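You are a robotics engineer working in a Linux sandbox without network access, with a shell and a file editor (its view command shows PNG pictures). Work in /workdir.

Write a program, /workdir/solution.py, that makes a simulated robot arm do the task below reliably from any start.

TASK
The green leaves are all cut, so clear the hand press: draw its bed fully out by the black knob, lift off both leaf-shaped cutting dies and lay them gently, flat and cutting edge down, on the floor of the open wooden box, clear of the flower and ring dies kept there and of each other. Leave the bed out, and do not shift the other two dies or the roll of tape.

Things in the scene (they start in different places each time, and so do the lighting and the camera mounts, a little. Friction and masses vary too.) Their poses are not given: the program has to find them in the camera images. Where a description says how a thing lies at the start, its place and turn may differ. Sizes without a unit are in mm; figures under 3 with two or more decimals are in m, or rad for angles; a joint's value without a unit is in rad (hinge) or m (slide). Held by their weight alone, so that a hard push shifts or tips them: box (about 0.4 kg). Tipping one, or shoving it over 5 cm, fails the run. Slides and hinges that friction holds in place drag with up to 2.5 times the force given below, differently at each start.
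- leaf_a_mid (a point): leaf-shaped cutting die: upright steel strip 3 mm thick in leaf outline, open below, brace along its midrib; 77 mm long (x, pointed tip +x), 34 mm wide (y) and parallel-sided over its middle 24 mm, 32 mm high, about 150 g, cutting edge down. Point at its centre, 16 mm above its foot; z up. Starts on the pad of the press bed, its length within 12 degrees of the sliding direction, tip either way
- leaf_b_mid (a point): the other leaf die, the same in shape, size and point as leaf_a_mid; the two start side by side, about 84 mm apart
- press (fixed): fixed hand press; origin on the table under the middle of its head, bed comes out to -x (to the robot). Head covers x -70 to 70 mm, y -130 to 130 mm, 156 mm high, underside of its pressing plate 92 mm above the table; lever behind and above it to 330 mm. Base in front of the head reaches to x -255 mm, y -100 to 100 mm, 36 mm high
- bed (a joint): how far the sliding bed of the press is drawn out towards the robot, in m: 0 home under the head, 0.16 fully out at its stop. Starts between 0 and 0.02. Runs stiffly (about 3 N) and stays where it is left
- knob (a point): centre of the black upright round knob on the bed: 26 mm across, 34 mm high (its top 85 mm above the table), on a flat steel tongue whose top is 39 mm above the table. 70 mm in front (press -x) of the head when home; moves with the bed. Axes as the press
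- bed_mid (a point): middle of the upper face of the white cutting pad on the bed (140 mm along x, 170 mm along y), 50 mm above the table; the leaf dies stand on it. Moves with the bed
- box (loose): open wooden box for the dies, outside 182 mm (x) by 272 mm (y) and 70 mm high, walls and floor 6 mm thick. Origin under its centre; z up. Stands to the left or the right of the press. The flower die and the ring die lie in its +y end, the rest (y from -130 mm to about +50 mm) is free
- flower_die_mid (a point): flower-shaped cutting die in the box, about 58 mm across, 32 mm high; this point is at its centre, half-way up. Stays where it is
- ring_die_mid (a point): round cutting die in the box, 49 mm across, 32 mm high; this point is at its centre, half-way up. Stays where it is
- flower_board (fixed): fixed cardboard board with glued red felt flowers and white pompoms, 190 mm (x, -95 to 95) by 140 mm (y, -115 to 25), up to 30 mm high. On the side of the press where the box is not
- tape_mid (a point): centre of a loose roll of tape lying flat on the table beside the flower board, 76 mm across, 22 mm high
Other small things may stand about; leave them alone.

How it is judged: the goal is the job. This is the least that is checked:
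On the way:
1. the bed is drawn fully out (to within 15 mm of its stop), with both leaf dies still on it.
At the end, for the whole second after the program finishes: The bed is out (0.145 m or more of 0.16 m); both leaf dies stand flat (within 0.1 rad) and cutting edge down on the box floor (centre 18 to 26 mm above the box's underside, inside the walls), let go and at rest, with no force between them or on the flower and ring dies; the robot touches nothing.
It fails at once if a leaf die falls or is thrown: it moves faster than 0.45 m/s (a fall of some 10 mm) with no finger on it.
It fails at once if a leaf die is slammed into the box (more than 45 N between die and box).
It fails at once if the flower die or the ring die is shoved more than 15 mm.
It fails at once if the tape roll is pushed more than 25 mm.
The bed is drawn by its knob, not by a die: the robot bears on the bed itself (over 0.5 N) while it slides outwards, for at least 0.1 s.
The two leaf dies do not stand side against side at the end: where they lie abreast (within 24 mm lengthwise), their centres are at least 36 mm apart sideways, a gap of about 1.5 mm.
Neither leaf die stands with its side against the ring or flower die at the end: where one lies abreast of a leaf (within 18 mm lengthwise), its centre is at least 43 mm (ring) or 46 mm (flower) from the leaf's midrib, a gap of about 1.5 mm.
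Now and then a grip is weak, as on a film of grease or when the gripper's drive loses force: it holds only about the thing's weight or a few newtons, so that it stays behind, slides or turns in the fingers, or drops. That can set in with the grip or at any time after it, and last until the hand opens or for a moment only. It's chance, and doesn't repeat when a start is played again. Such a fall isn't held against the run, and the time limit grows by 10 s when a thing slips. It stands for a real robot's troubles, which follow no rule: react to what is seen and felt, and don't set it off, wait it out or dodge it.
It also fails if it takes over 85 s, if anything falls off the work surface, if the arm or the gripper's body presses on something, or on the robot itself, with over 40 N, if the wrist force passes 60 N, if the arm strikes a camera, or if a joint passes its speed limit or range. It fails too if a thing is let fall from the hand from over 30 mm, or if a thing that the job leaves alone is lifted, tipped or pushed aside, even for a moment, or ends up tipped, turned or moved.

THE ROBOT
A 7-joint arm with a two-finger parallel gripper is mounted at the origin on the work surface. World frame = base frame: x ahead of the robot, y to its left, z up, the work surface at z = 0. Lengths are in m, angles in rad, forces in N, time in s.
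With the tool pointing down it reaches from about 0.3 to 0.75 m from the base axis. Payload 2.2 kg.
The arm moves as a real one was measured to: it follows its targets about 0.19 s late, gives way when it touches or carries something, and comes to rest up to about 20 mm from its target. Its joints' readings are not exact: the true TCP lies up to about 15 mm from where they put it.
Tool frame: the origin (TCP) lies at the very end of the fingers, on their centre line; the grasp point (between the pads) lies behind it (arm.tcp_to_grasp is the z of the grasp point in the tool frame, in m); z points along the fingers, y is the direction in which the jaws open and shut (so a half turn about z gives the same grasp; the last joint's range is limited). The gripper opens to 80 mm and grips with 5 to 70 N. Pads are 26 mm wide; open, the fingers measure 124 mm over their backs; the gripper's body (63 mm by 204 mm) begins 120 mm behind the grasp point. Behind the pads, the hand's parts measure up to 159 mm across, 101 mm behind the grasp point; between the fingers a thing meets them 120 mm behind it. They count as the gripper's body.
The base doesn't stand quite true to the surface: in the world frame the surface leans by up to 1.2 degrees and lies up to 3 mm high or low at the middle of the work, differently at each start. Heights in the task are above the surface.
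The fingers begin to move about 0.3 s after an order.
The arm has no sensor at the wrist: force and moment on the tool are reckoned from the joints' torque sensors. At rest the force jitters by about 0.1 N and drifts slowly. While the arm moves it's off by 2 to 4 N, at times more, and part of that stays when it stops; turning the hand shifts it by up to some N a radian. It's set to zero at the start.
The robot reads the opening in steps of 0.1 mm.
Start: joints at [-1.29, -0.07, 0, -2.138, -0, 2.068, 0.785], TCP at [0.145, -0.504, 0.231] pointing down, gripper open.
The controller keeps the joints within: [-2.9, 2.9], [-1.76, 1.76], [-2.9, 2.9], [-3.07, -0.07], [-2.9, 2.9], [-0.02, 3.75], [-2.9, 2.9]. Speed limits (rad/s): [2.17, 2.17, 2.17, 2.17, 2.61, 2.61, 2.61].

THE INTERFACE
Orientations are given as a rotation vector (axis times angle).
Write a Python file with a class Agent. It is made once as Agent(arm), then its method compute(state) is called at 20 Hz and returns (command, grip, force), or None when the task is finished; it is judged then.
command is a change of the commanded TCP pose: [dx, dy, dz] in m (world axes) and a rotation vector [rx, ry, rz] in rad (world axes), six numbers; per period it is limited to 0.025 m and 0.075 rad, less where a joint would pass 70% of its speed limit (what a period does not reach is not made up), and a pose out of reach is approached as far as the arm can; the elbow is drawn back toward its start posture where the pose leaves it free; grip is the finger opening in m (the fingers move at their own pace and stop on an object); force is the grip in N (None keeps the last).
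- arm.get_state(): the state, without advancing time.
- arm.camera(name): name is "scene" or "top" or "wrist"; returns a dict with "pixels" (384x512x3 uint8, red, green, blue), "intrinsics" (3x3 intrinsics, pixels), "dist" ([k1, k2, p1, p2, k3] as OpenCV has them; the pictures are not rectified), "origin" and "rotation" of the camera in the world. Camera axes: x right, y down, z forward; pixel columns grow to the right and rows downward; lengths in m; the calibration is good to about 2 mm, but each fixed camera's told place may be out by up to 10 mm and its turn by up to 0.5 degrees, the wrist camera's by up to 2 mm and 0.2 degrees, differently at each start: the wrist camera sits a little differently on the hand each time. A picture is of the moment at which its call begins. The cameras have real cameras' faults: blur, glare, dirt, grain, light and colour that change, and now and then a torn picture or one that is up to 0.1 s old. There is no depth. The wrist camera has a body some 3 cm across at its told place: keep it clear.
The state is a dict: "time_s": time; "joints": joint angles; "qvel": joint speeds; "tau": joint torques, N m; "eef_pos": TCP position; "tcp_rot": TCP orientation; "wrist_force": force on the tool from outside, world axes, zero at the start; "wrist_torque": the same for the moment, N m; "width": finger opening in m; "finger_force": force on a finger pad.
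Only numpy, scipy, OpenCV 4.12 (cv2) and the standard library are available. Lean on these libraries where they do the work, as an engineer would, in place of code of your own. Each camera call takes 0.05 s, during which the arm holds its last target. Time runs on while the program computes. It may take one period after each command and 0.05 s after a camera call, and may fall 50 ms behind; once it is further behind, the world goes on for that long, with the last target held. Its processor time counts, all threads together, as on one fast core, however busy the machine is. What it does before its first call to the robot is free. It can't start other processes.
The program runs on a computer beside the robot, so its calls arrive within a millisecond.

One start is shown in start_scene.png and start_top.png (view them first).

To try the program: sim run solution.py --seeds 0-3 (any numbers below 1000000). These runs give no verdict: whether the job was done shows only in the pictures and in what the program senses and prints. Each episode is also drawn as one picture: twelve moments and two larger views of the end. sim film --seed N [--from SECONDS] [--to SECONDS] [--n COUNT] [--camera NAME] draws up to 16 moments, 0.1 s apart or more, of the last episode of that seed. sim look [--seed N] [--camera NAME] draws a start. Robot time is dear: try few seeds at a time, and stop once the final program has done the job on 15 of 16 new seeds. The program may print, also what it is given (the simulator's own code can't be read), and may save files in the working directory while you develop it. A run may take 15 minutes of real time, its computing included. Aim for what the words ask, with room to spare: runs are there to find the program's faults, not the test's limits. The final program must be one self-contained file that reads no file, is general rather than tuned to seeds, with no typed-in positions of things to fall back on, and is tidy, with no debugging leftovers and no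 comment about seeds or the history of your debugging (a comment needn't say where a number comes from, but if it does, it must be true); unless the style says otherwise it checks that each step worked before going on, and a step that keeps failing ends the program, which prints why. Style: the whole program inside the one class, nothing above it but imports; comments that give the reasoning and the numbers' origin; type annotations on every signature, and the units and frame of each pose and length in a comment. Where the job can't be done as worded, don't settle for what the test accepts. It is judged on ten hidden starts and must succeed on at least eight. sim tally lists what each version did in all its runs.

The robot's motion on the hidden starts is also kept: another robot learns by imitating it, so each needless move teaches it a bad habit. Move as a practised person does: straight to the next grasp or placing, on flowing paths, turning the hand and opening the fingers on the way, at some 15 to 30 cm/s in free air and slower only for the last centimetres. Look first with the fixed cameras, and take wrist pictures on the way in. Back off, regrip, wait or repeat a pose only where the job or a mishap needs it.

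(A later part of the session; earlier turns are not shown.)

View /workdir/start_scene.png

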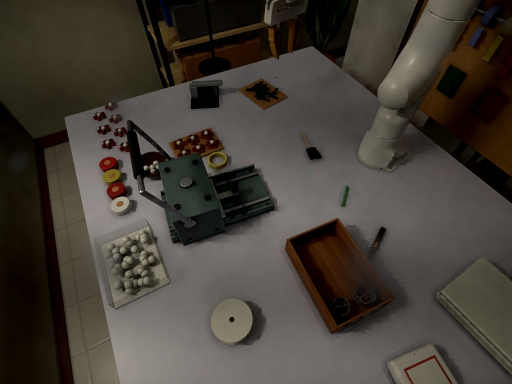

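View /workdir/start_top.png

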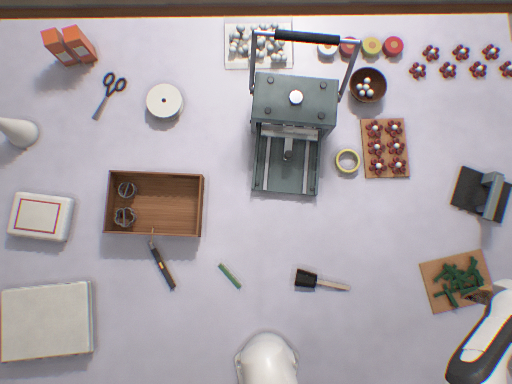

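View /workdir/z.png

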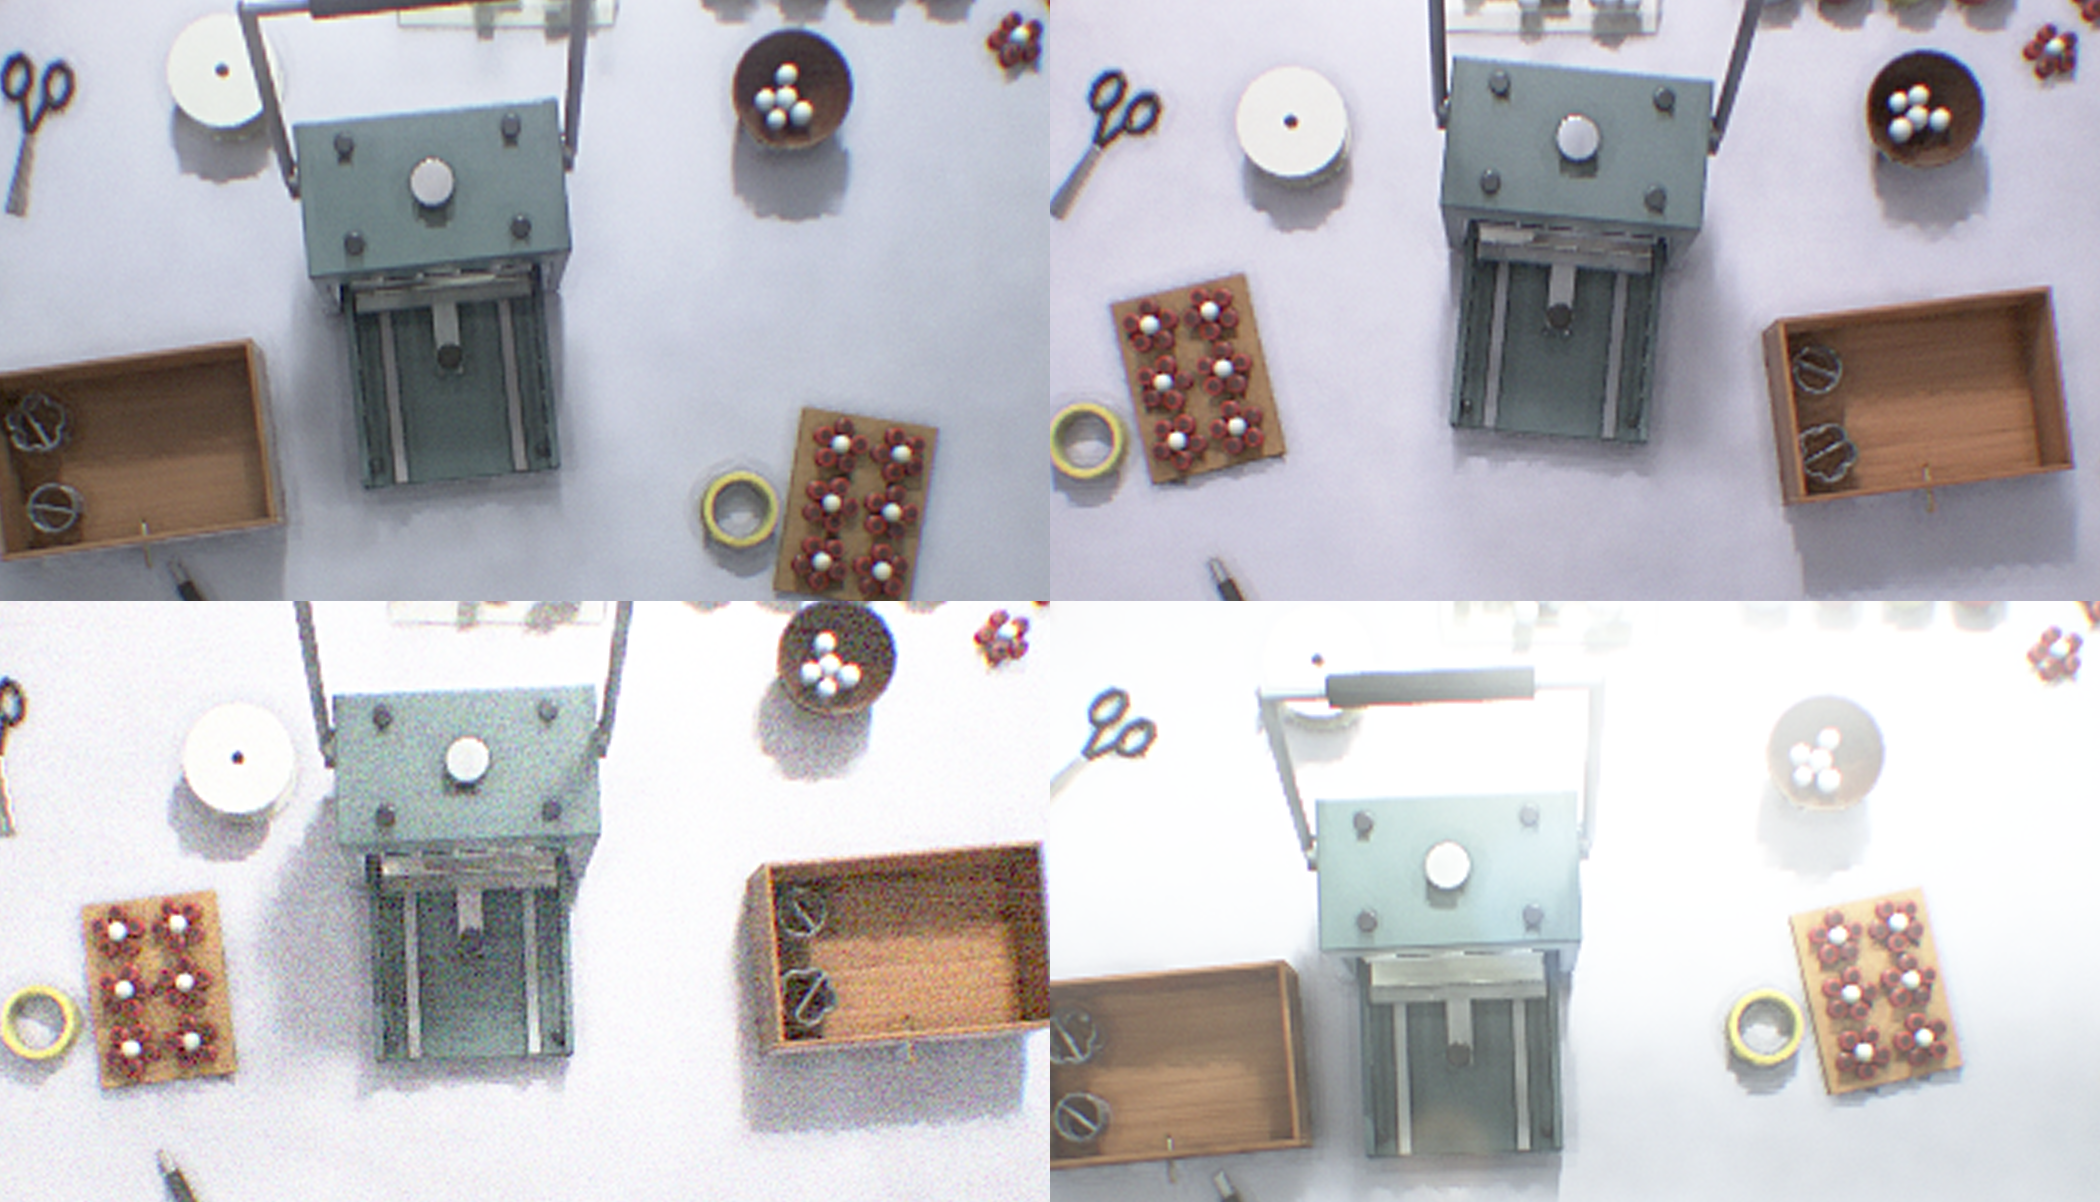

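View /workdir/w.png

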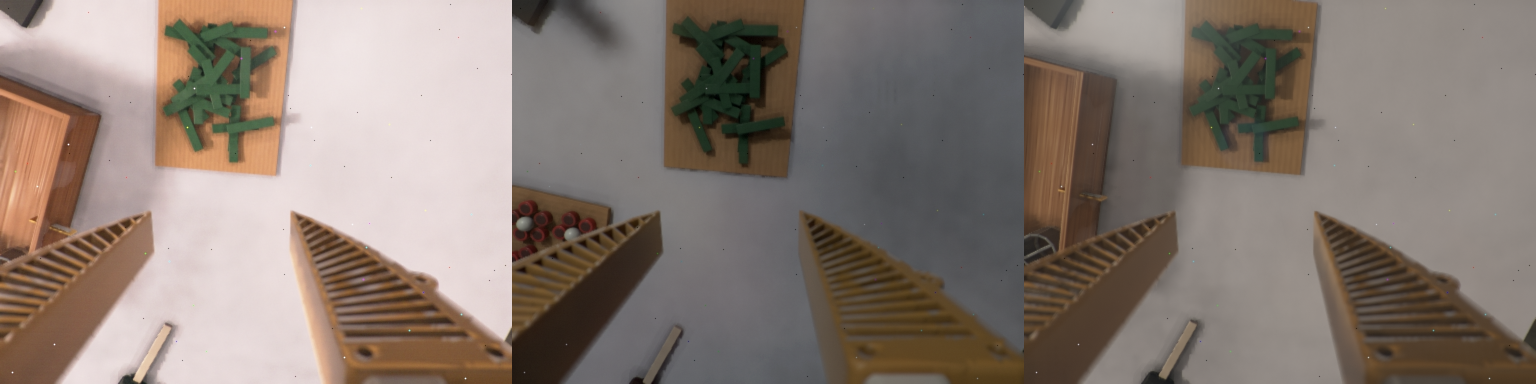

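```bash
cd /workdir; cat > v1.py <<'E'
import pickle,cv2,numpy as np,time
from scipy.spatial.transform import Rotation as R
def project(c,P):
    Q=(P-c['origin'])@R.from_rotvec(c['rotation']).as_matrix()
    K=c['intrinsics'];k=c['dist']
    n=Q[...,:2]/Q[...,2:]; r2=(n*n).sum(-1,keepdims=True)
    n=n*(1+r2*(k[0]+r2*(k[1]+r2*k[4])))
    return n*[K[0,0],K[1,1]]+K[:2,2]
def plan(c,img,z,org,yaw,xr,yr,res):
    xs=np.arange(xr[0],xr[1],res); ys=np.arange(yr[0],yr[1],res)
    X,Y=np.meshgrid(xs,ys,indexing='ij')
    cs,sn=np.cos(yaw),np.sin(yaw)
    uv=project(c,np.stack([org[0]+cs*X-sn*Y,org[1]+sn*X+cs*Y,np.full_like(X,z)],-1)).astype('f4')
    return cv2.remap(img,uv,None,cv2.INTER_LINEAR,borderMode=cv2.BORDER_REPLICATE)
def warmth(c):
    im=cv2.GaussianBlur(c['pixels'].astype('f4'),(0,0),1.0)+8
    w=np.log(im[...,0]/im[...,1]); return w-np.median(w)
def search(c,feat,z,rects,yaws,half):
    res=0.005
    m=plan(c,feat,z,(0,0),0,(0.05,1.05),(-0.8,0.8),res)
    n=int(half/res); g=np.arange(-n,n+1)*res; X,Y=np.meshgrid(g,g,indexing='ij')
    best=(-9,)
    for a in yaws:
        x=np.cos(a)*X+np.sin(a)*Y; y=-np.sin(a)*X+np.cos(a)*Y
        d=np.min([np.maximum(np.maximum(r[0]-x,x-r[1]),abs(y)-r[2]) for r in rects],0)
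        i=(d<0); o=(d>=0)&(d<0.025)
        t=(i/i.sum()-o/o.sum()).astype('f4')
        s=cv2.filter2D(m,-1,t,borderType=cv2.BORDER_CONSTANT)
        k=np.unravel_index(s.argmax(),s.shape)
        if s[k]>best[0]: best=(s[k],0.05+k[0]*res,-0.8+k[1]*res,a)
    return best
def coarse(c):
    w=warmth(c)
    b=search(c,np.clip(w/0.25,0,1),0.05,[(-.095,.095,.14)],np.radians(np.arange(-30,31,5)),0.2)
    p=search(c,np.clip(-w/0.08,0,1),0.156,[(-.07,.07,.13),(-.26,-.07,.09)],np.radians(np.arange(-40,41,4)),0.3)
    return p,b
if __name__=='__main__':
  ims=[];ws=[]
  for i in range(12):
    c=pickle.load(open(f'data/s{i}.pkl','rb'))['top']
    t=time.time();p,b=coarse(c);print(i,np.round(p,3),np.round(b,3),time.time()-t)
    ims.append(plan(c,c['pixels'],0.156,p[1:3],p[3],(-.33,.2),(-.2,.2),0.001)[::-1,::-1,::-1])
    ws.append(np.clip(128+warmth(c)*500,0,255))
  cv2.imwrite('z.png',np.vstack([np.hstack(ims[i:i+4]) for i in (0,4,8)]))
  cv2.imwrite('w.png',np.vstack([np.hstack(ws[i:i+4]) for i in (0,4,8)]))
E
python3 v1.py
```

View /workdir/z.png

View /workdir/w.png

```text
0 [ 0.625  0.645 -0.08  -0.349] [ 0.813  0.44  -0.38  -0.087] 0.2901430130004883
1 [0.655 0.66  0.135 0.209] [0.806 0.46  0.4   0.   ] 0.2648756504058838
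2 [ 0.582  0.67  -0.11  -0.349] [ 0.762  0.445 -0.405  0.   ] 0.267777681350708
3 [0.66  0.675 0.06  0.07 ] [0.814 0.45  0.37  0.175] 0.2782714366912842
4 [ 0.588  0.715 -0.03  -0.07 ] [ 0.849  0.44  -0.29   0.   ] 0.2788856029510498
5 [0.587 0.71  0.15  0.14 ] [ 0.743  0.47  -0.285  0.087] 0.273423433303833
6 [ 0.544  0.68   0.055 -0.07 ] [ 0.778  0.44  -0.385  0.087] 0.26293277740478516
7 [ 0.608  0.715 -0.02  -0.209] [0.823 0.44  0.335 0.   ] 0.2721259593963623
8 [ 0.619  0.72  -0.06  -0.14 ] [ 0.754  0.465 -0.425  0.   ] 0.275862455368042
9 [0.59  0.695 0.045 0.07 ] [ 0.727  0.555 -0.4    0.087] 0.23978209495544434
10 [ 0.662  0.72  -0.015 -0.07 ] [ 0.815  0.505 -0.365  0.087] 0.22406363487243652
11 [0.535 0.6   0.095 0.07 ] [0.571 0.435 0.39  0.087] 0.22542142868041992
[ WARN:0@4.682] global loadsave.cpp:1063 imwrite_ Unsupported depth image for selected encoder is fallbacked to CV_8U.
```

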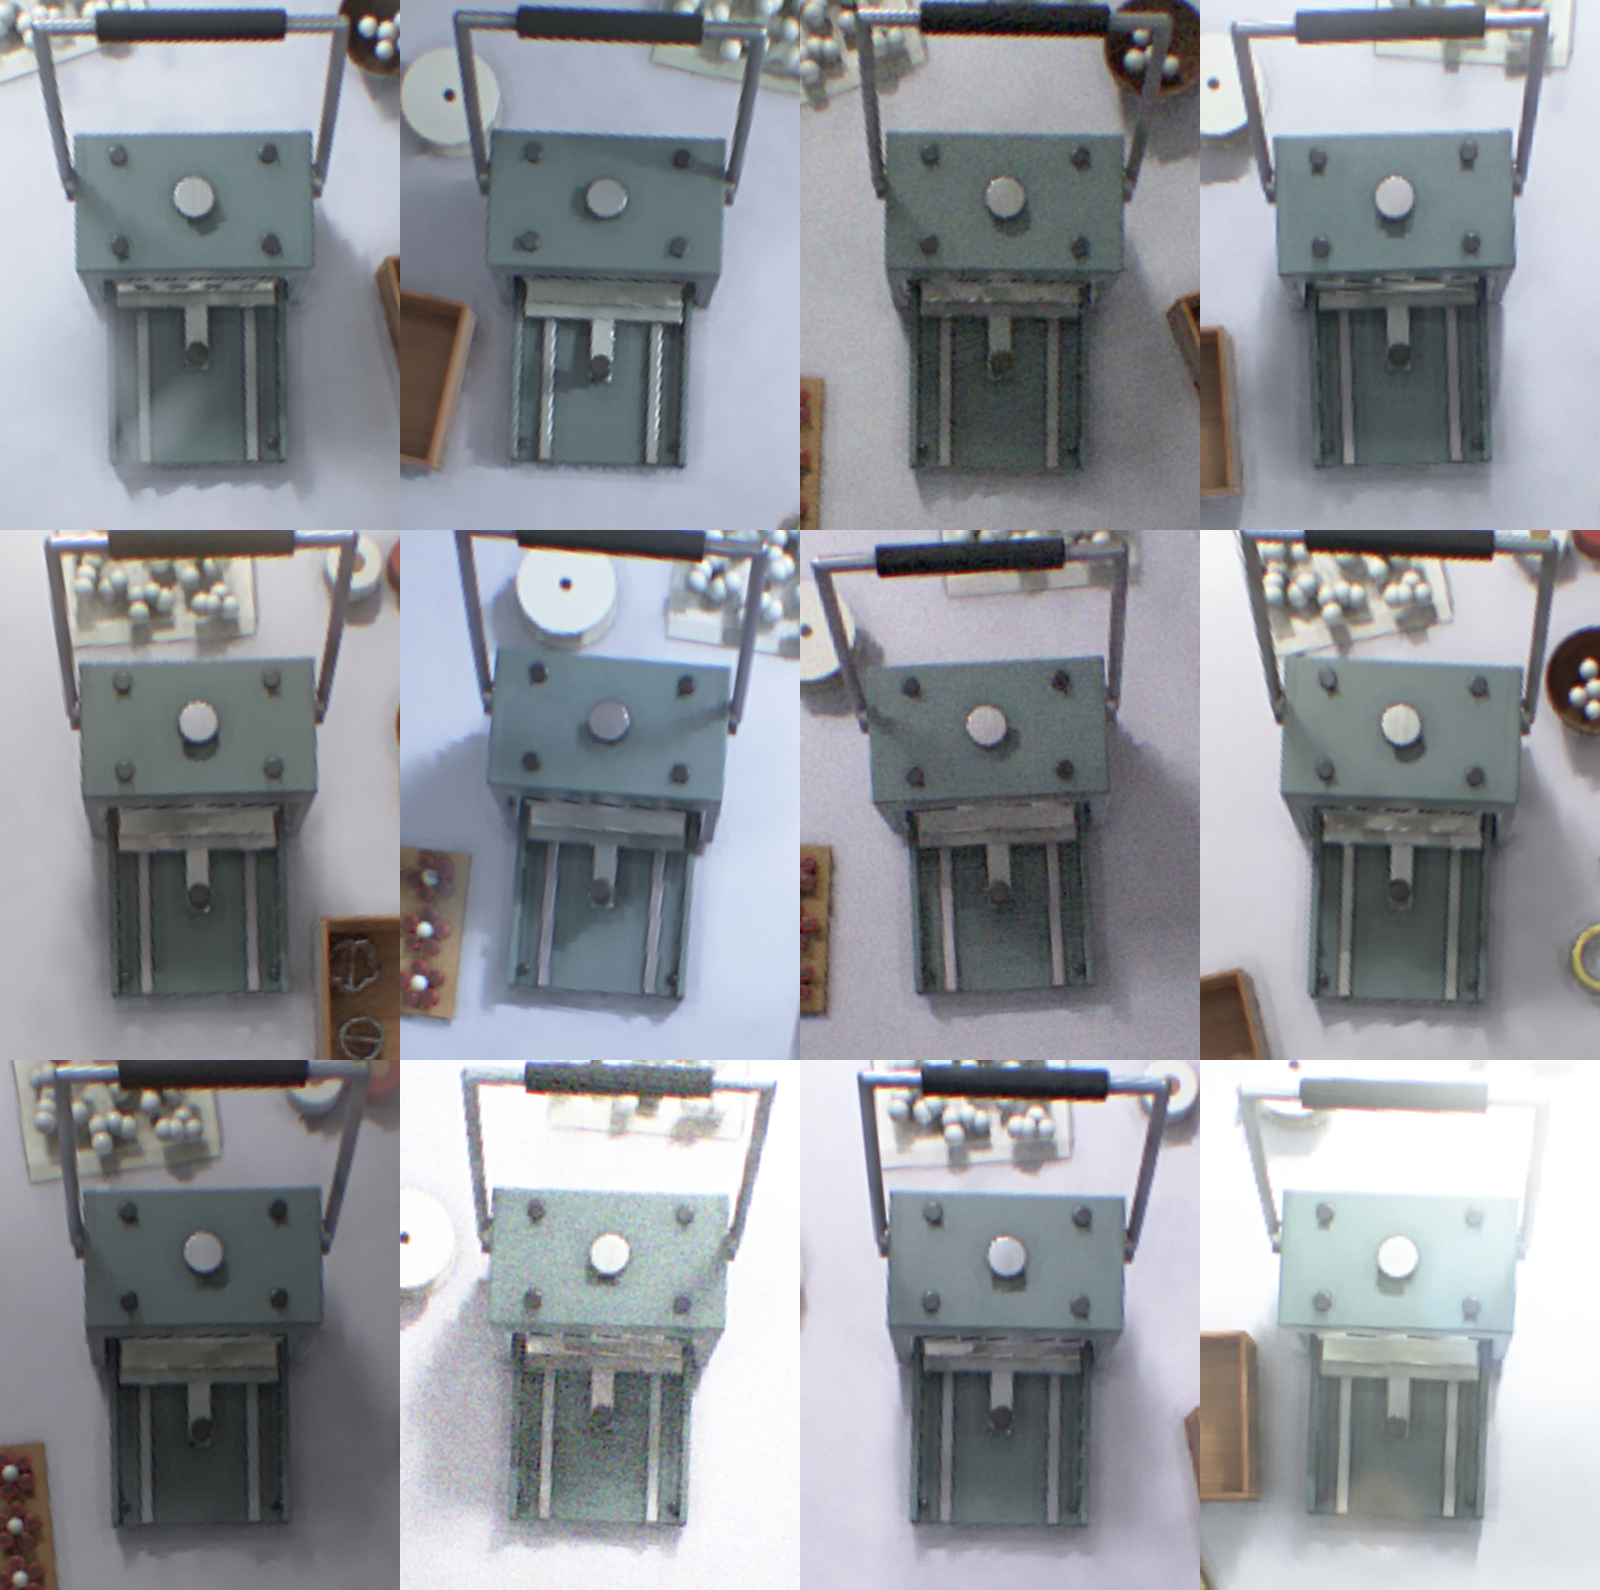

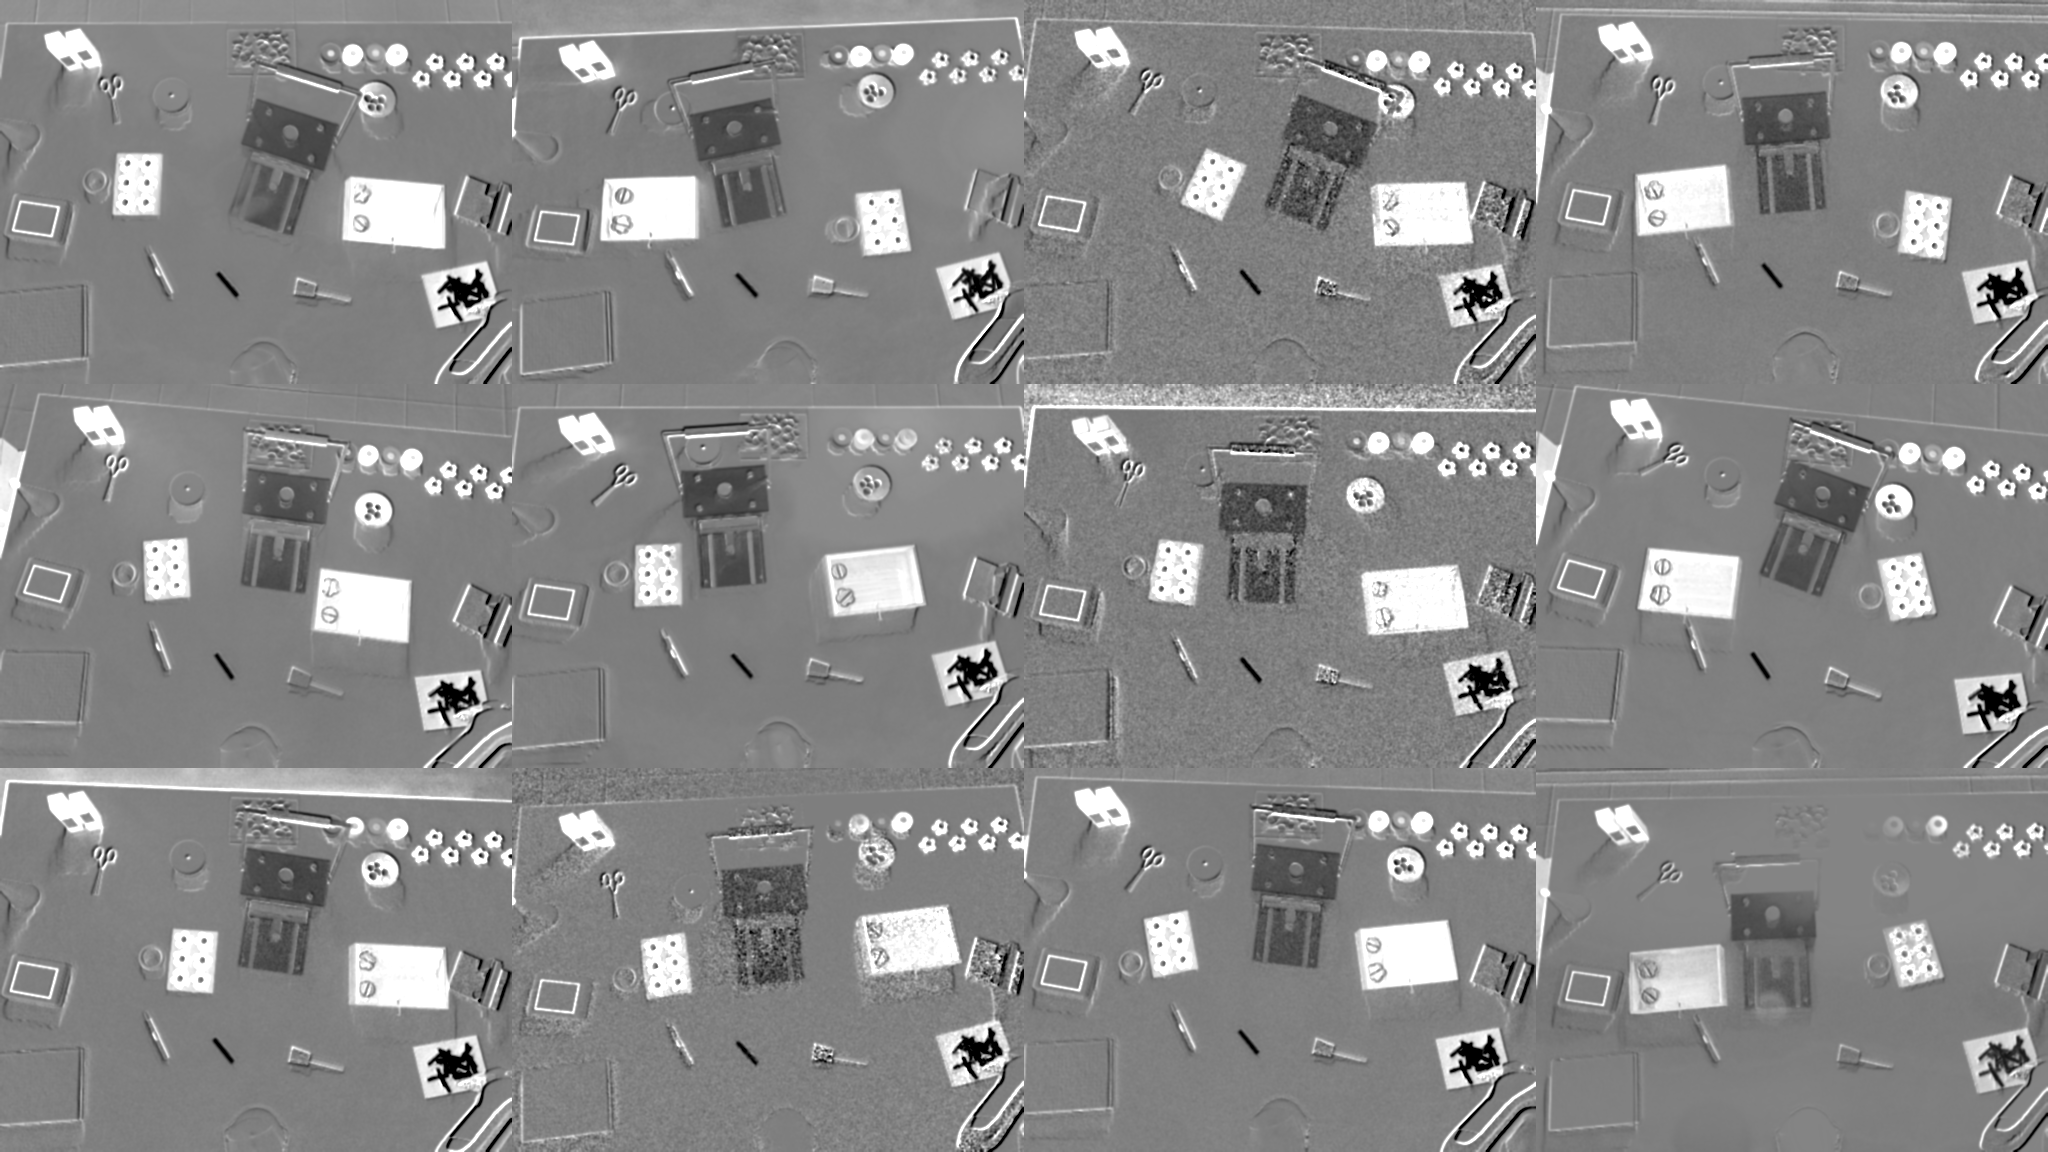

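```bash
cd /workdir; cat > ex1.py <<'E'
import numpy as np, cv2, pickle, sys
sys.path.insert(0,'/workdir')
from scipy.spatial.transform import Rotation as R
exec(open('/workdir/v1.py').read().split("if __name__")[0])
class Agent:
    def __init__(self, arm):
        self.arm=arm; self.log=[]; self.pics=[]
        c=arm.camera('top'); self.p,self.b=coarse(c); self.pics.append(('top',arm.get_state(),c))
        s=arm.get_state(); self.cp=s['eef_pos'].copy(); self.cr=R.from_rotvec(s['tcp_rot']); self.yaw=-1.29
        self.g=0.08; self.gen=self.run()
    def move(self,p,yaw,T,hold=0.8,snap=False):
        p0=self.cp.copy();y0=self.yaw;n=int(T/0.05)
        for i in range(1,n+1+int(hold/0.05)):
            u=min(i/n,1);u=u*u*(3-2*u)
            q=p0+(np.array(p)-p0)*u; self.yaw=y0+(yaw-y0)*u
            r=R.from_euler('z',self.yaw)*R.from_euler('x',np.pi)
            d=np.r_[q-self.cp,(r*self.cr.inv()).as_rotvec()]; self.cp=q;self.cr=r
            if snap and i%4==0: self.snap()
            yield d
        self.snap()
    def snap(self,n='wrist'):
        s=self.arm.get_state(); self.pics.append((n,s,self.arm.camera(n)))
    def run(self):
        _,x,y,a=self.p
        P=lambda u,v,z:[x+u*np.cos(a)-v*np.sin(a),y+u*np.sin(a)+v*np.cos(a),z]
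        yield from self.move(P(-.22,0,.2),a,2.6)
        yield from self.move(P(-.16,0,.17),a,0.8)
        yield from self.move(P(-.16,0,.12),a,0.8)
        yield from self.move(P(-.16,.005,.12),a,0.3)
        yield from self.move(P(-.16,-.005,.12),a,0.3)
        yield from self.move(P(-.30,0,.12),a,1.5,snap=True)
        _,x,y,a=self.b
        yield from self.move(P(0,-.04,.14),a,2)
        self.g=0.034
        yield from self.move(P(0,-.04,.1),a,0.6)
        self.g=0.0
        yield from self.move(P(-.05,-.04,.14),a,0.6)
    def compute(self,s):
        self.log.append((s,self.cp.copy(),self.cr.as_rotvec(),self.g))
        d=next(self.gen,None)
        if d is None:
            pickle.dump((self.log,self.pics,self.p,self.b),open('data/ex1.pkl','wb')); return None
        return d,self.g,20
E
time sim run ex1.py --seeds 3; cat > an1.py <<'E'
import pickle,numpy as np,cv2
from scipy.spatial.transform import Rotation as R
np.set_printoptions(precision=1,suppress=True,linewidth=200)
log,pics,p,b=pickle.load(open('data/ex1.pkl','rb'))
for s,cp,cr,g in log[::3]:
    print('%.2f'%s['time_s'],cp*1e3,(s['eef_pos']-cp)*1e3,np.degrees((R.from_rotvec(s['tcp_rot'])*R.from_rotvec(cr).inv()).as_rotvec()),s['wrist_force'],g,round(s['width'],4))
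np.set_printoptions(precision=4)
for n,s,c in pics[1:]:
    T=R.from_rotvec(s['tcp_rot']);print(s['time_s'],T.inv().apply(c['origin']-s['eef_pos']),(T.inv()*R.from_rotvec(c['rotation'])).as_rotvec())
print((T.inv()*R.from_rotvec(c['rotation'])).as_matrix(),c.keys())
ims=[pics[i][2]['pixels'][:,:,::-1] for i in (1,2,3,8,-4,-3,-2,-1)]
cv2.imwrite('w.png',np.vstack([np.hstack(ims[:4]),np.hstack(ims[4:])]))
E
python3 an1.py
```

View /workdir/w.png

```text
seed 3: ran (18.85 s)
  peaks (forces smoothed over 0.04 s; joint_speed as a share of its limit): {'wrist_N': 1.02, 'joint_speed': 0.3}
seed 3 drawn, picture: /workdir/pics/film_15_3.png
1 run
0.05 [ 145.  -502.7  229.4] [0. 0. 0.] [0. 0. 0.] [-0.   0.   0.1] 0.08 0.0805
0.20 [ 148.  -497.5  229.1] [-3.  -5.2  0.2] [ 0.2  0.1 -0.7] [-0.1 -0.1  0.3] 0.08 0.0805
0.35 [ 156.5 -482.5  228.3] [-10.4 -18.2  -0.6] [ 0.4  0.1 -2.7] [-0.5 -1.2  0.6] 0.08 0.0805
0.50 [ 169.7 -459.2  227.1] [-16.5 -31.9  -2.8] [ 0.9  0.4 -4.7] [-1.6 -3.6 -0. ] 0.08 0.08
0.65 [ 187.  -428.7  225.5] [-20.5 -42.4  -3.2] [ 1.2  0.7 -6.1] [-1.4 -3.2 -1.1] 0.08 0.08
0.80 [ 207.6 -392.4  223.5] [-24.  -50.5  -1.7] [ 1.3  1.2 -7.1] [-1.2 -2.1 -2.3] 0.08 0.08
0.95 [ 230.9 -351.4  221.3] [-26.6 -56.3  -0.2] [ 1.2  1.5 -7.9] [-1.  -2.  -2.3] 0.08 0.08
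1.10 [ 256.  -307.   218.9] [-27.9 -59.6   0.8] [ 1.1  1.6 -8.5] [-1.8 -1.8 -1.5] 0.08 0.08
1.25 [ 282.4 -260.6  216.4] [-28.7 -61.3   1.4] [ 0.9  1.6 -9. ] [-2.5 -2.  -1.1] 0.08 0.08
1.40 [ 309.2 -213.3  213.9] [-29.2 -61.5   1.7] [ 0.6  1.6 -9.2] [-0.6 -1.9 -0.8] 0.08 0.08
1.55 [ 335.8 -166.4  211.3] [-29.9 -60.1   1.9] [ 0.3  1.5 -9.2] [-1.8 -2.6 -1.8] 0.08 0.08
1.70 [ 361.5 -121.2  208.9] [-31.1 -57.3   2.4] [ 0.   1.5 -8.8] [-2.8 -0.9 -1.1] 0.08 0.08
1.85 [385.4 -78.9 206.6] [-31.9 -54.4   3. ] [-0.4  1.2 -8.1] [-0.7 -2.5 -1.5] 0.08 0.08
2.00 [407.  -40.9 204.6] [-34.4 -50.8   2.8] [-1.   0.7 -7.1] [-1.5 -1.9 -1.7] 0.08 0.08
2.15 [425.5  -8.3 202.8] [-34.2 -46.2   3. ] [-1.3  0.3 -5.8] [-2.9 -2.3 -1.3] 0.08 0.08
2.30 [440.2  17.6 201.5] [-30.1 -37.9   3.1] [-1.   0.  -4.7] [-3.1 -1.3 -0.9] 0.08 0.08
2.45 [450.3  35.4 200.5] [-24.2 -26.3   2.3] [-0.2 -0.  -3.5] [-2.  -1.6 -2.7] 0.08 0.08
2.60 [455.2  44.1 200. ] [-17.4 -14.7   1. ] [ 0.2  0.1 -2. ] [-2.2 -0.5 -1.5] 0.08 0.08
2.75 [455.5  44.7 200. ] [-10.6  -3.6  -0.7] [ 0.3  0.3 -0.4] [-2.9 -1.3 -2.3] 0.08 0.08
2.90 [455.5  44.7 200. ] [-8.2 -0.2 -1.9] [0.3 0.5 0.1] [-2.6 -2.2 -1.1] 0.08 0.08
3.05 [455.5  44.7 200. ] [-7.9 -1.1 -1.8] [0.3 0.6 0.2] [-2.4 -1.7 -1.3] 0.08 0.08
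3.20 [455.5  44.7 200. ] [-7.8 -1.8 -1.4] [0.4 0.5 0.2] [-2.2 -1.5 -1.6] 0.08 0.08
3.35 [455.5  44.7 200. ] [-7.9 -1.6 -1.1] [0.4 0.5 0.2] [-2.3 -1.6 -1.7] 0.08 0.08
3.55 [456.2  44.7 199.7] [-8.7 -1.4 -0.7] [0.4 0.6 0.2] [-2.3 -1.8 -1.6] 0.08 0.08
3.70 [464.9  45.3 195.3] [-16.9  -2.    3.4] [0.4 0.5 0.2] [-3.  -1.9 -1.7] 0.08 0.08
3.85 [479.9  46.4 187.8] [-26.7  -3.1   9.2] [0.2 0.3 0.2] [-4.4 -0.8 -1.2] 0.08 0.08
4.00 [496.5  47.5 179.5] [-31.6  -3.6  12.6] [0.1 0.  0.2] [-2.9 -0.2 -0.9] 0.08 0.08
4.15 [509.9  48.5 172.8] [-29.6  -3.4  11.4] [0.2 0.  0.3] [-3.8 -0.9 -0.7] 0.08 0.08
4.30 [515.4  48.8 170. ] [-20.4  -2.7   5.4] [0.3 0.2 0.2] [-3.1 -0.4 -0.5] 0.08 0.08
4.45 [515.4  48.8 170. ] [-11.2  -1.7  -1. ] [0.5 0.6 0.2] [-4.2 -1.  -0. ] 0.08 0.08
4.60 [515.4  48.8 170. ] [-8.1 -1.1 -3. ] [0.7 0.7 0.2] [-4.3 -1.4  0.2] 0.08 0.08
4.75 [515.4  48.8 170. ] [-7.3 -0.6 -2.4] [0.7 0.7 0.2] [-4.6 -1.  -0.3] 0.08 0.08
4.90 [515.4  48.8 170. ] [-7.1 -0.3 -2.2] [0.7 0.6 0.2] [-4.8 -0.8 -0.2] 0.08 0.08
5.05 [515.4  48.8 170. ] [-7.1 -0.3 -2.1] [0.7 0.6 0.2] [-4.7 -0.8 -0.4] 0.08 0.08
5.25 [515.4  48.8 167.9] [-7.1 -0.3  0.1] [0.7 0.6 0.2] [-4.7 -0.7 -0.4] 0.08 0.08
5.40 [515.4  48.8 158.4] [-7.1 -0.4  9.3] [0.7 0.6 0.2] [-4.6 -0.8 -0. ] 0.08 0.08
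5.55 [515.4  48.8 145. ] [-5.5 -0.3 18.6] [0.7 0.5 0.2] [-3.1 -0.5  0.7] 0.08 0.08
5.70 [515.4  48.8 131.6] [-4.2 -0.2 20.3] [0.7 0.5 0.2] [-1.7 -0.1  0.9] 0.08 0.08
5.85 [515.4  48.8 122.1] [-4.3 -0.3 14.7] [0.7 0.7 0.2] [-1.3 -0.9 -0. ] 0.08 0.08
6.00 [515.4  48.8 120. ] [-4.6 -0.2  4.7] [0.7 0.8 0.2] [-1.7 -0.2 -1.2] 0.08 0.08
6.15 [515.4  48.8 120. ] [-4.6 -0.1 -0.4] [0.7 0.9 0.2] [-1.7  0.8 -0.4] 0.08 0.08
6.30 [515.4  48.8 120. ] [-4.4 -0.1 -0.7] [0.7 0.9 0.2] [-1.7  0.6  0.3] 0.08 0.08
6.45 [515.4  48.8 120. ] [-4.3 -0.  -0.7] [0.7 0.9 0.2] [-1.7  0.7  0.1] 0.08 0.08
6.60 [515.4  48.8 120. ] [-4.3 -0.1 -0.7] [0.7 0.9 0.2] [-1.7  0.9  0.3] 0.08 0.08
6.75 [515.4  48.8 120. ] [-4.2 -0.2 -0.7] [0.7 0.9 0.2] [-1.7  1.   0.4] 0.08 0.08
6.95 [515.2  52.1 120. ] [-4.  -3.4 -0.7] [0.6 0.9 0.2] [-1.9  0.8  0.2] 0.08 0.08
7.10 [515.   53.8 120. ] [-4.1 -3.4 -0.7] [0.6 0.9 0.2] [-1.8 -0.5 -0.1] 0.08 0.08
7.25 [515.   53.8 120. ] [-4.3 -0.5 -0.8] [0.6 0.9 0.3] [-1.2 -0.9 -0.7] 0.08 0.08
7.40 [515.   53.8 120. ] [-4.4  0.2 -0.8] [0.6 0.9 0.3] [-1.6 -1.  -0.9] 0.08 0.08
7.55 [515.   53.8 120. ] [-4.4 -0.3 -0.8] [0.6 0.9 0.2] [-1.6 -0.9 -1.1] 0.08 0.08
7.70 [515.   53.8 120. ] [-4.3 -0.6 -0.8] [0.6 0.9 0.2] [-1.5 -0.7 -0.9] 0.08 0.08
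7.85 [515.   53.8 120. ] [-4.3 -0.6 -0.8] [0.6 0.9 0.2] [-1.4 -0.7 -0.9] 0.08 0.08
8.05 [515.5  47.4 120. ] [-4.8  5.7 -0.8] [0.5 0.9 0.2] [-1.4 -0.4 -0.9] 0.08 0.08
8.20 [515.7  43.9 120. ] [-4.7  5.8 -0.8] [ 0.5  0.9 -0.2] [-1.9 -0.  -1.7] 0.08 0.08
8.35 [515.7  43.9 120. ] [-4.2  0.9 -0.8] [ 0.5  0.9 -0.7] [-1.7 -0.  -1.5] 0.08 0.08
8.50 [515.7  43.9 120. ] [-4.1 -0.3 -0.8] [ 0.5  0.9 -0.8] [-1.9  0.2 -1.8] 0.08 0.08
8.65 [515.7  43.9 120. ] [-4.1  0.1 -0.9] [ 0.5  0.9 -0.8] [-1.6  0.2 -1.9] 0.08 0.08
8.80 [515.7  43.9 120. ] [-4.2  0.4 -0.9] [ 0.5  0.9 -0.8] [-1.8  0.2 -1.8] 0.08 0.08
8.95 [515.7  43.9 120. ] [-4.2  0.3 -0.9] [ 0.5  0.9 -0.8] [-1.8  0.2 -1.8] 0.08 0.08
9.15 [511.8  43.7 120. ] [-0.2  0.4 -0.9] [ 0.5  0.9 -0.8] [-1.8  0.2 -1.8] 0.08 0.08
9.35 [501.2  43.4 120. ] [ 9.3  0.8 -1.8] [ 0.4  1.  -0.8] [-1.6  0.2 -1.4] 0.08 0.08
9.55 [485.5  42.8 120. ] [16.9  0.9 -5.4] [ 0.4  1.3 -0.7] [-0.4 -0.5 -0.9] 0.08 0.08
9.75 [466.5  42.2 120. ] [20.5  0.5 -6.4] [ 0.2  1.4 -0.6] [-0.3 -0.8 -1.1] 0.08 0.08
9.90 [445.7  41.5 120. ] [26.8  0.3 -5.7] [ 0.1  1.5 -0.5] [-0.4 -0.7 -1.1] 0.08 0.08
10.10 [425.   40.8 120. ] [25.2 -0.5 -5.2] [-0.1  1.5 -0.4] [-0.2  0.5 -1.6] 0.08 0.08
10.30 [406.   40.1 120. ] [21.2 -1.6 -5. ] [-0.3  1.6 -0.3] [-1.2 -1.4 -1.6] 0.08 0.08
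10.50 [390.3  39.6 120. ] [16.1 -2.6 -4.5] [-0.5  1.6 -0.1] [-2.6 -0.5 -1.1] 0.08 0.08
10.65 [379.7  39.2 120. ] [14.  -3.3 -4. ] [-0.6  1.5 -0. ] [-1.5 -0.  -2.6] 0.08 0.08
10.85 [375.7  39.1 120. ] [ 5.1 -4.1 -3.5] [-0.7  1.4  0.1] [-1.2 -0.2 -1.5] 0.08 0.08
11.05 [375.7  39.1 120. ] [-0.5 -4.6 -2.7] [-0.7  1.2  0.1] [-1.1 -0.4 -1.5] 0.08 0.08
11.25 [375.7  39.1 120. ] [-1.2 -4.6 -2.4] [-0.7  1.1  0.1] [-0.8 -0.3 -1.8] 0.08 0.08
11.40 [375.7  39.1 120. ] [-1.2 -4.6 -2.4] [-0.6  1.1  0.1] [-0.7 -0.3 -1.8] 0.08 0.08
11.60 [375.7  39.1 120. ] [-1.2 -4.5 -2.4] [-0.6  1.1  0.1] [-0.9 -0.4 -1.9] 0.08 0.08
11.80 [375.7  39.1 120. ] [-1.2 -4.4 -2.4] [-0.6  1.1  0.1] [-1.  -0.4 -1.9] 0.08 0.08
12.00 [376.3  41.2 120.1] [-1.8 -6.4 -2.5] [-0.6  1.1  0. ] [-0.9 -0.4 -2. ] 0.08 0.08
12.15 [379.2  51.6 120.9] [ -4.7 -15.8  -3.2] [-0.6  1.1 -0. ] [-1.1 -1.  -2.2] 0.08 0.08
12.30 [384.2  69.4 122.1] [ -9.3 -27.9  -4.1] [-0.6  0.9 -0. ] [-2.  -2.2 -2. ] 0.08 0.08
12.45 [390.8  93.1 123.7] [-14.  -38.5  -3.4] [-0.7  0.5 -0.1] [-2.7 -2.6 -2.1] 0.08 0.08
12.60 [398.6 121.2 125.6] [-16.1 -45.1  -1.3] [-0.8 -0.  -0.2] [-2.2 -1.4 -2.2] 0.08 0.08
12.75 [407.3 152.3 127.8] [-16.8 -49.1  -0.3] [-0.8 -0.5 -0.2] [-3.  -2.5 -2.2] 0.08 0.08
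12.90 [416.3 184.8 130. ] [-16.4 -51.4  -0.2] [-0.8 -0.8 -0.2] [-3.1 -1.1 -2.4] 0.08 0.08
13.05 [425.4 217.4 132.2] [-15.2 -50.8  -0.6] [-0.5 -1.2 -0.2] [-2.9 -1.2 -2.5] 0.08 0.08
13.20 [434.1 248.5 134.4] [-13.9 -47.1  -1. ] [ 0.1 -1.4 -0.3] [-2.2 -1.7 -1.7] 0.08 0.08
13.35 [441.9 276.6 136.3] [-14.  -41.4  -1.3] [ 0.7 -1.2 -0.5] [-2.7 -1.5 -3. ] 0.08 0.08
13.50 [448.5 300.3 137.9] [-13.1 -35.4  -1.1] [ 0.9 -1.  -0.4] [-1.9 -1.  -1.4] 0.08 0.08
13.65 [453.5 318.1 139.1] [-11.1 -28.3  -1.1] [ 1.  -0.8 -0.3] [-1.2 -0.7 -1.7] 0.08 0.08
13.80 [456.4 328.5 139.9] [ -8.3 -18.9  -1.3] [ 1.  -0.6 -0.1] [-3.3 -1.2 -0.2] 0.08 0.08
13.95 [456.9 330.6 140. ] [-5.3 -7.4 -1.7] [ 1.1 -0.5  0.1] [-2.5 -0.6 -0.9] 0.08 0.08
14.10 [456.9 330.6 140. ] [-3.8 -1.4 -2.3] [ 1.1 -0.3  0.3] [-2.8 -0.4 -1.3] 0.08 0.08
14.25 [456.9 330.6 140. ] [-2.8 -1.3 -2.7] [ 1.1 -0.3  0.2] [-3.  -0.2 -1.3] 0.08 0.08
14.40 [456.9 330.6 140. ] [-2.2 -2.1 -2.7] [ 1.  -0.3  0.1] [-2.9 -0.2 -1.5] 0.08 0.08
14.55 [456.9 330.6 140. ] [-2.  -2.3 -2.7] [ 0.9 -0.3  0.1] [-3.2  0.1 -1.5] 0.08 0.08
14.70 [456.9 330.6 140. ] [-1.9 -2.4 -2.8] [ 0.9 -0.4  0.1] [-3.5  0.3 -1.5] 0.08 0.08
14.90 [456.9 330.6 132.7] [-1.8 -2.5  4.4] [ 0.8 -0.4  0.2] [-3.6  0.2 -1.5] 0.034 0.08
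15.05 [456.9 330.6 117.3] [-2.5 -3.2 17.2] [ 0.6 -0.2  0.1] [-3.6 -0.4 -0.6] 0.034 0.08
15.20 [456.9 330.6 103.5] [-4.7 -4.5 20.9] [0.2 0.5 0.1] [-2.3 -0.7  0.9] 0.034 0.0691
15.35 [456.9 330.6 100. ] [-4.8 -4.   9.6] [0.2 0.9 0.1] [-2.1 -0.5 -0.2] 0.034 0.0544
15.50 [456.9 330.6 100. ] [-4.9 -4.  -0.4] [0.1 1.2 0.1] [-1.4 -1.1 -1.6] 0.034 0.0393
15.65 [456.9 330.6 100. ] [-4.8 -4.1 -2. ] [-0.   1.2  0.1] [-1.3 -1.1 -0.6] 0.034 0.0342
15.80 [456.9 330.6 100. ] [-4.6 -4.  -2. ] [-0.   1.1  0.1] [-1.1 -1.3 -0.7] 0.034 0.034
15.95 [456.9 330.6 100. ] [-4.5 -4.1 -2.1] [-0.1  1.1  0.1] [-1.2 -1.3 -0.6] 0.034 0.034
16.10 [456.9 330.6 100. ] [-4.3 -4.3 -2.2] [-0.2  1.   0.1] [-1.3 -1.3 -0.9] 0.034 0.034
16.30 [448.  329.  107.3] [ 4.8 -2.9 -9.6] [-0.2  1.   0.1] [-1.4 -1.4 -0.6] 0.0 0.034
16.45 [429.  325.7 122.7] [ 22.2   1.8 -23.3] [-0.2  0.9  0.3] [-0.7 -1.7 -1.9] 0.0 0.034
16.60 [412.  322.7 136.5] [ 30.6   6.  -28. ] [-0.1  0.3  0.5] [-1.2 -0.2 -4.2] 0.0 0.0232
16.75 [407.7 321.9 140. ] [ 19.9   5.1 -16. ] [-0.2 -0.2  0.7] [-2.8 -1.4 -3. ] 0.0 0.0084
16.90 [407.7 321.9 140. ] [ 9.4  2.5 -4.2] [-0.2 -0.7  0.8] [-3.1 -0.  -2. ] 0.0 0.0004
17.05 [407.7 321.9 140. ] [ 6.3 -0.2 -2. ] [-0.2 -0.9  0.8] [-2.4  0.8 -1.7] 0.0 0.0004
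17.20 [407.7 321.9 140. ] [ 5.9 -2.4 -3.4] [-0.3 -0.7  0.6] [-1.7  1.4 -1. ] 0.0 0.0004
17.35 [407.7 321.9 140. ] [ 5.9 -3.  -3.7] [-0.4 -0.7  0.6] [-1.7  1.4 -0.7] 0.0 0.0004
17.50 [407.7 321.9 140. ] [ 5.8 -2.8 -3.7] [-0.4 -0.7  0.6] [-1.8  1.3 -0.7] 0.0 0.0004
3.45 [ 0.0654  0.0203 -0.1847] [-0.1747 -0.1763  1.5645]
5.1 [ 0.0654  0.0203 -0.1847] [-0.1747 -0.1763  1.5645]
6.75 [ 0.0654  0.0203 -0.1847] [-0.1747 -0.1763  1.5645]
7.85 [ 0.0654  0.0203 -0.1847] [-0.1747 -0.1763  1.5645]
8.95 [ 0.0654  0.0203 -0.1847] [-0.1747 -0.1763  1.5645]
9.15 [ 0.0654  0.0203 -0.1847] [-0.1747 -0.1763  1.5645]
9.4 [ 0.0654  0.0203 -0.1847] [-0.1747 -0.1763  1.5645]
9.65 [ 0.0654  0.0203 -0.1847] [-0.1747 -0.1763  1.5645]
9.9 [ 0.0719  0.0206 -0.1845] [-0.1737 -0.1771  1.5651]
10.15 [ 0.0654  0.0203 -0.1847] [-0.1747 -0.1763  1.5645]
10.4 [ 0.0688  0.0204 -0.1847] [-0.1742 -0.1767  1.5648]
10.65 [ 0.0681  0.0204 -0.1847] [-0.1747 -0.1769  1.5647]
10.9 [ 0.0684  0.0204 -0.1844] [-0.1754 -0.1776  1.5647]
11.15 [ 0.0654  0.0203 -0.1847] [-0.1747 -0.1763  1.5645]
11.4 [ 0.0654  0.0203 -0.1847] [-0.1747 -0.1763  1.5645]
11.65 [ 0.0654  0.0203 -0.1847] [-0.1747 -0.1763  1.5645]
11.85 [ 0.0654  0.0203 -0.1847] [-0.1747 -0.1763  1.5645]
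14.7 [ 0.0654  0.0204 -0.1847] [-0.1747 -0.1763  1.5645]
16.1 [ 0.0654  0.0203 -0.1847] [-0.1747 -0.1763  1.5645]
17.5 [ 0.0655  0.0205 -0.1847] [-0.1747 -0.1764  1.5647]
[[-0.0011 -0.9751 -0.2217]
 [ 1.     -0.0009 -0.0012]
 [ 0.001  -0.2217  0.9751]] dict_keys(['pixels', 'intrinsics', 'dist', 'origin', 'rotation'])

real	1m17.755s
user	0m0.058s
sys	0m0.008s
```

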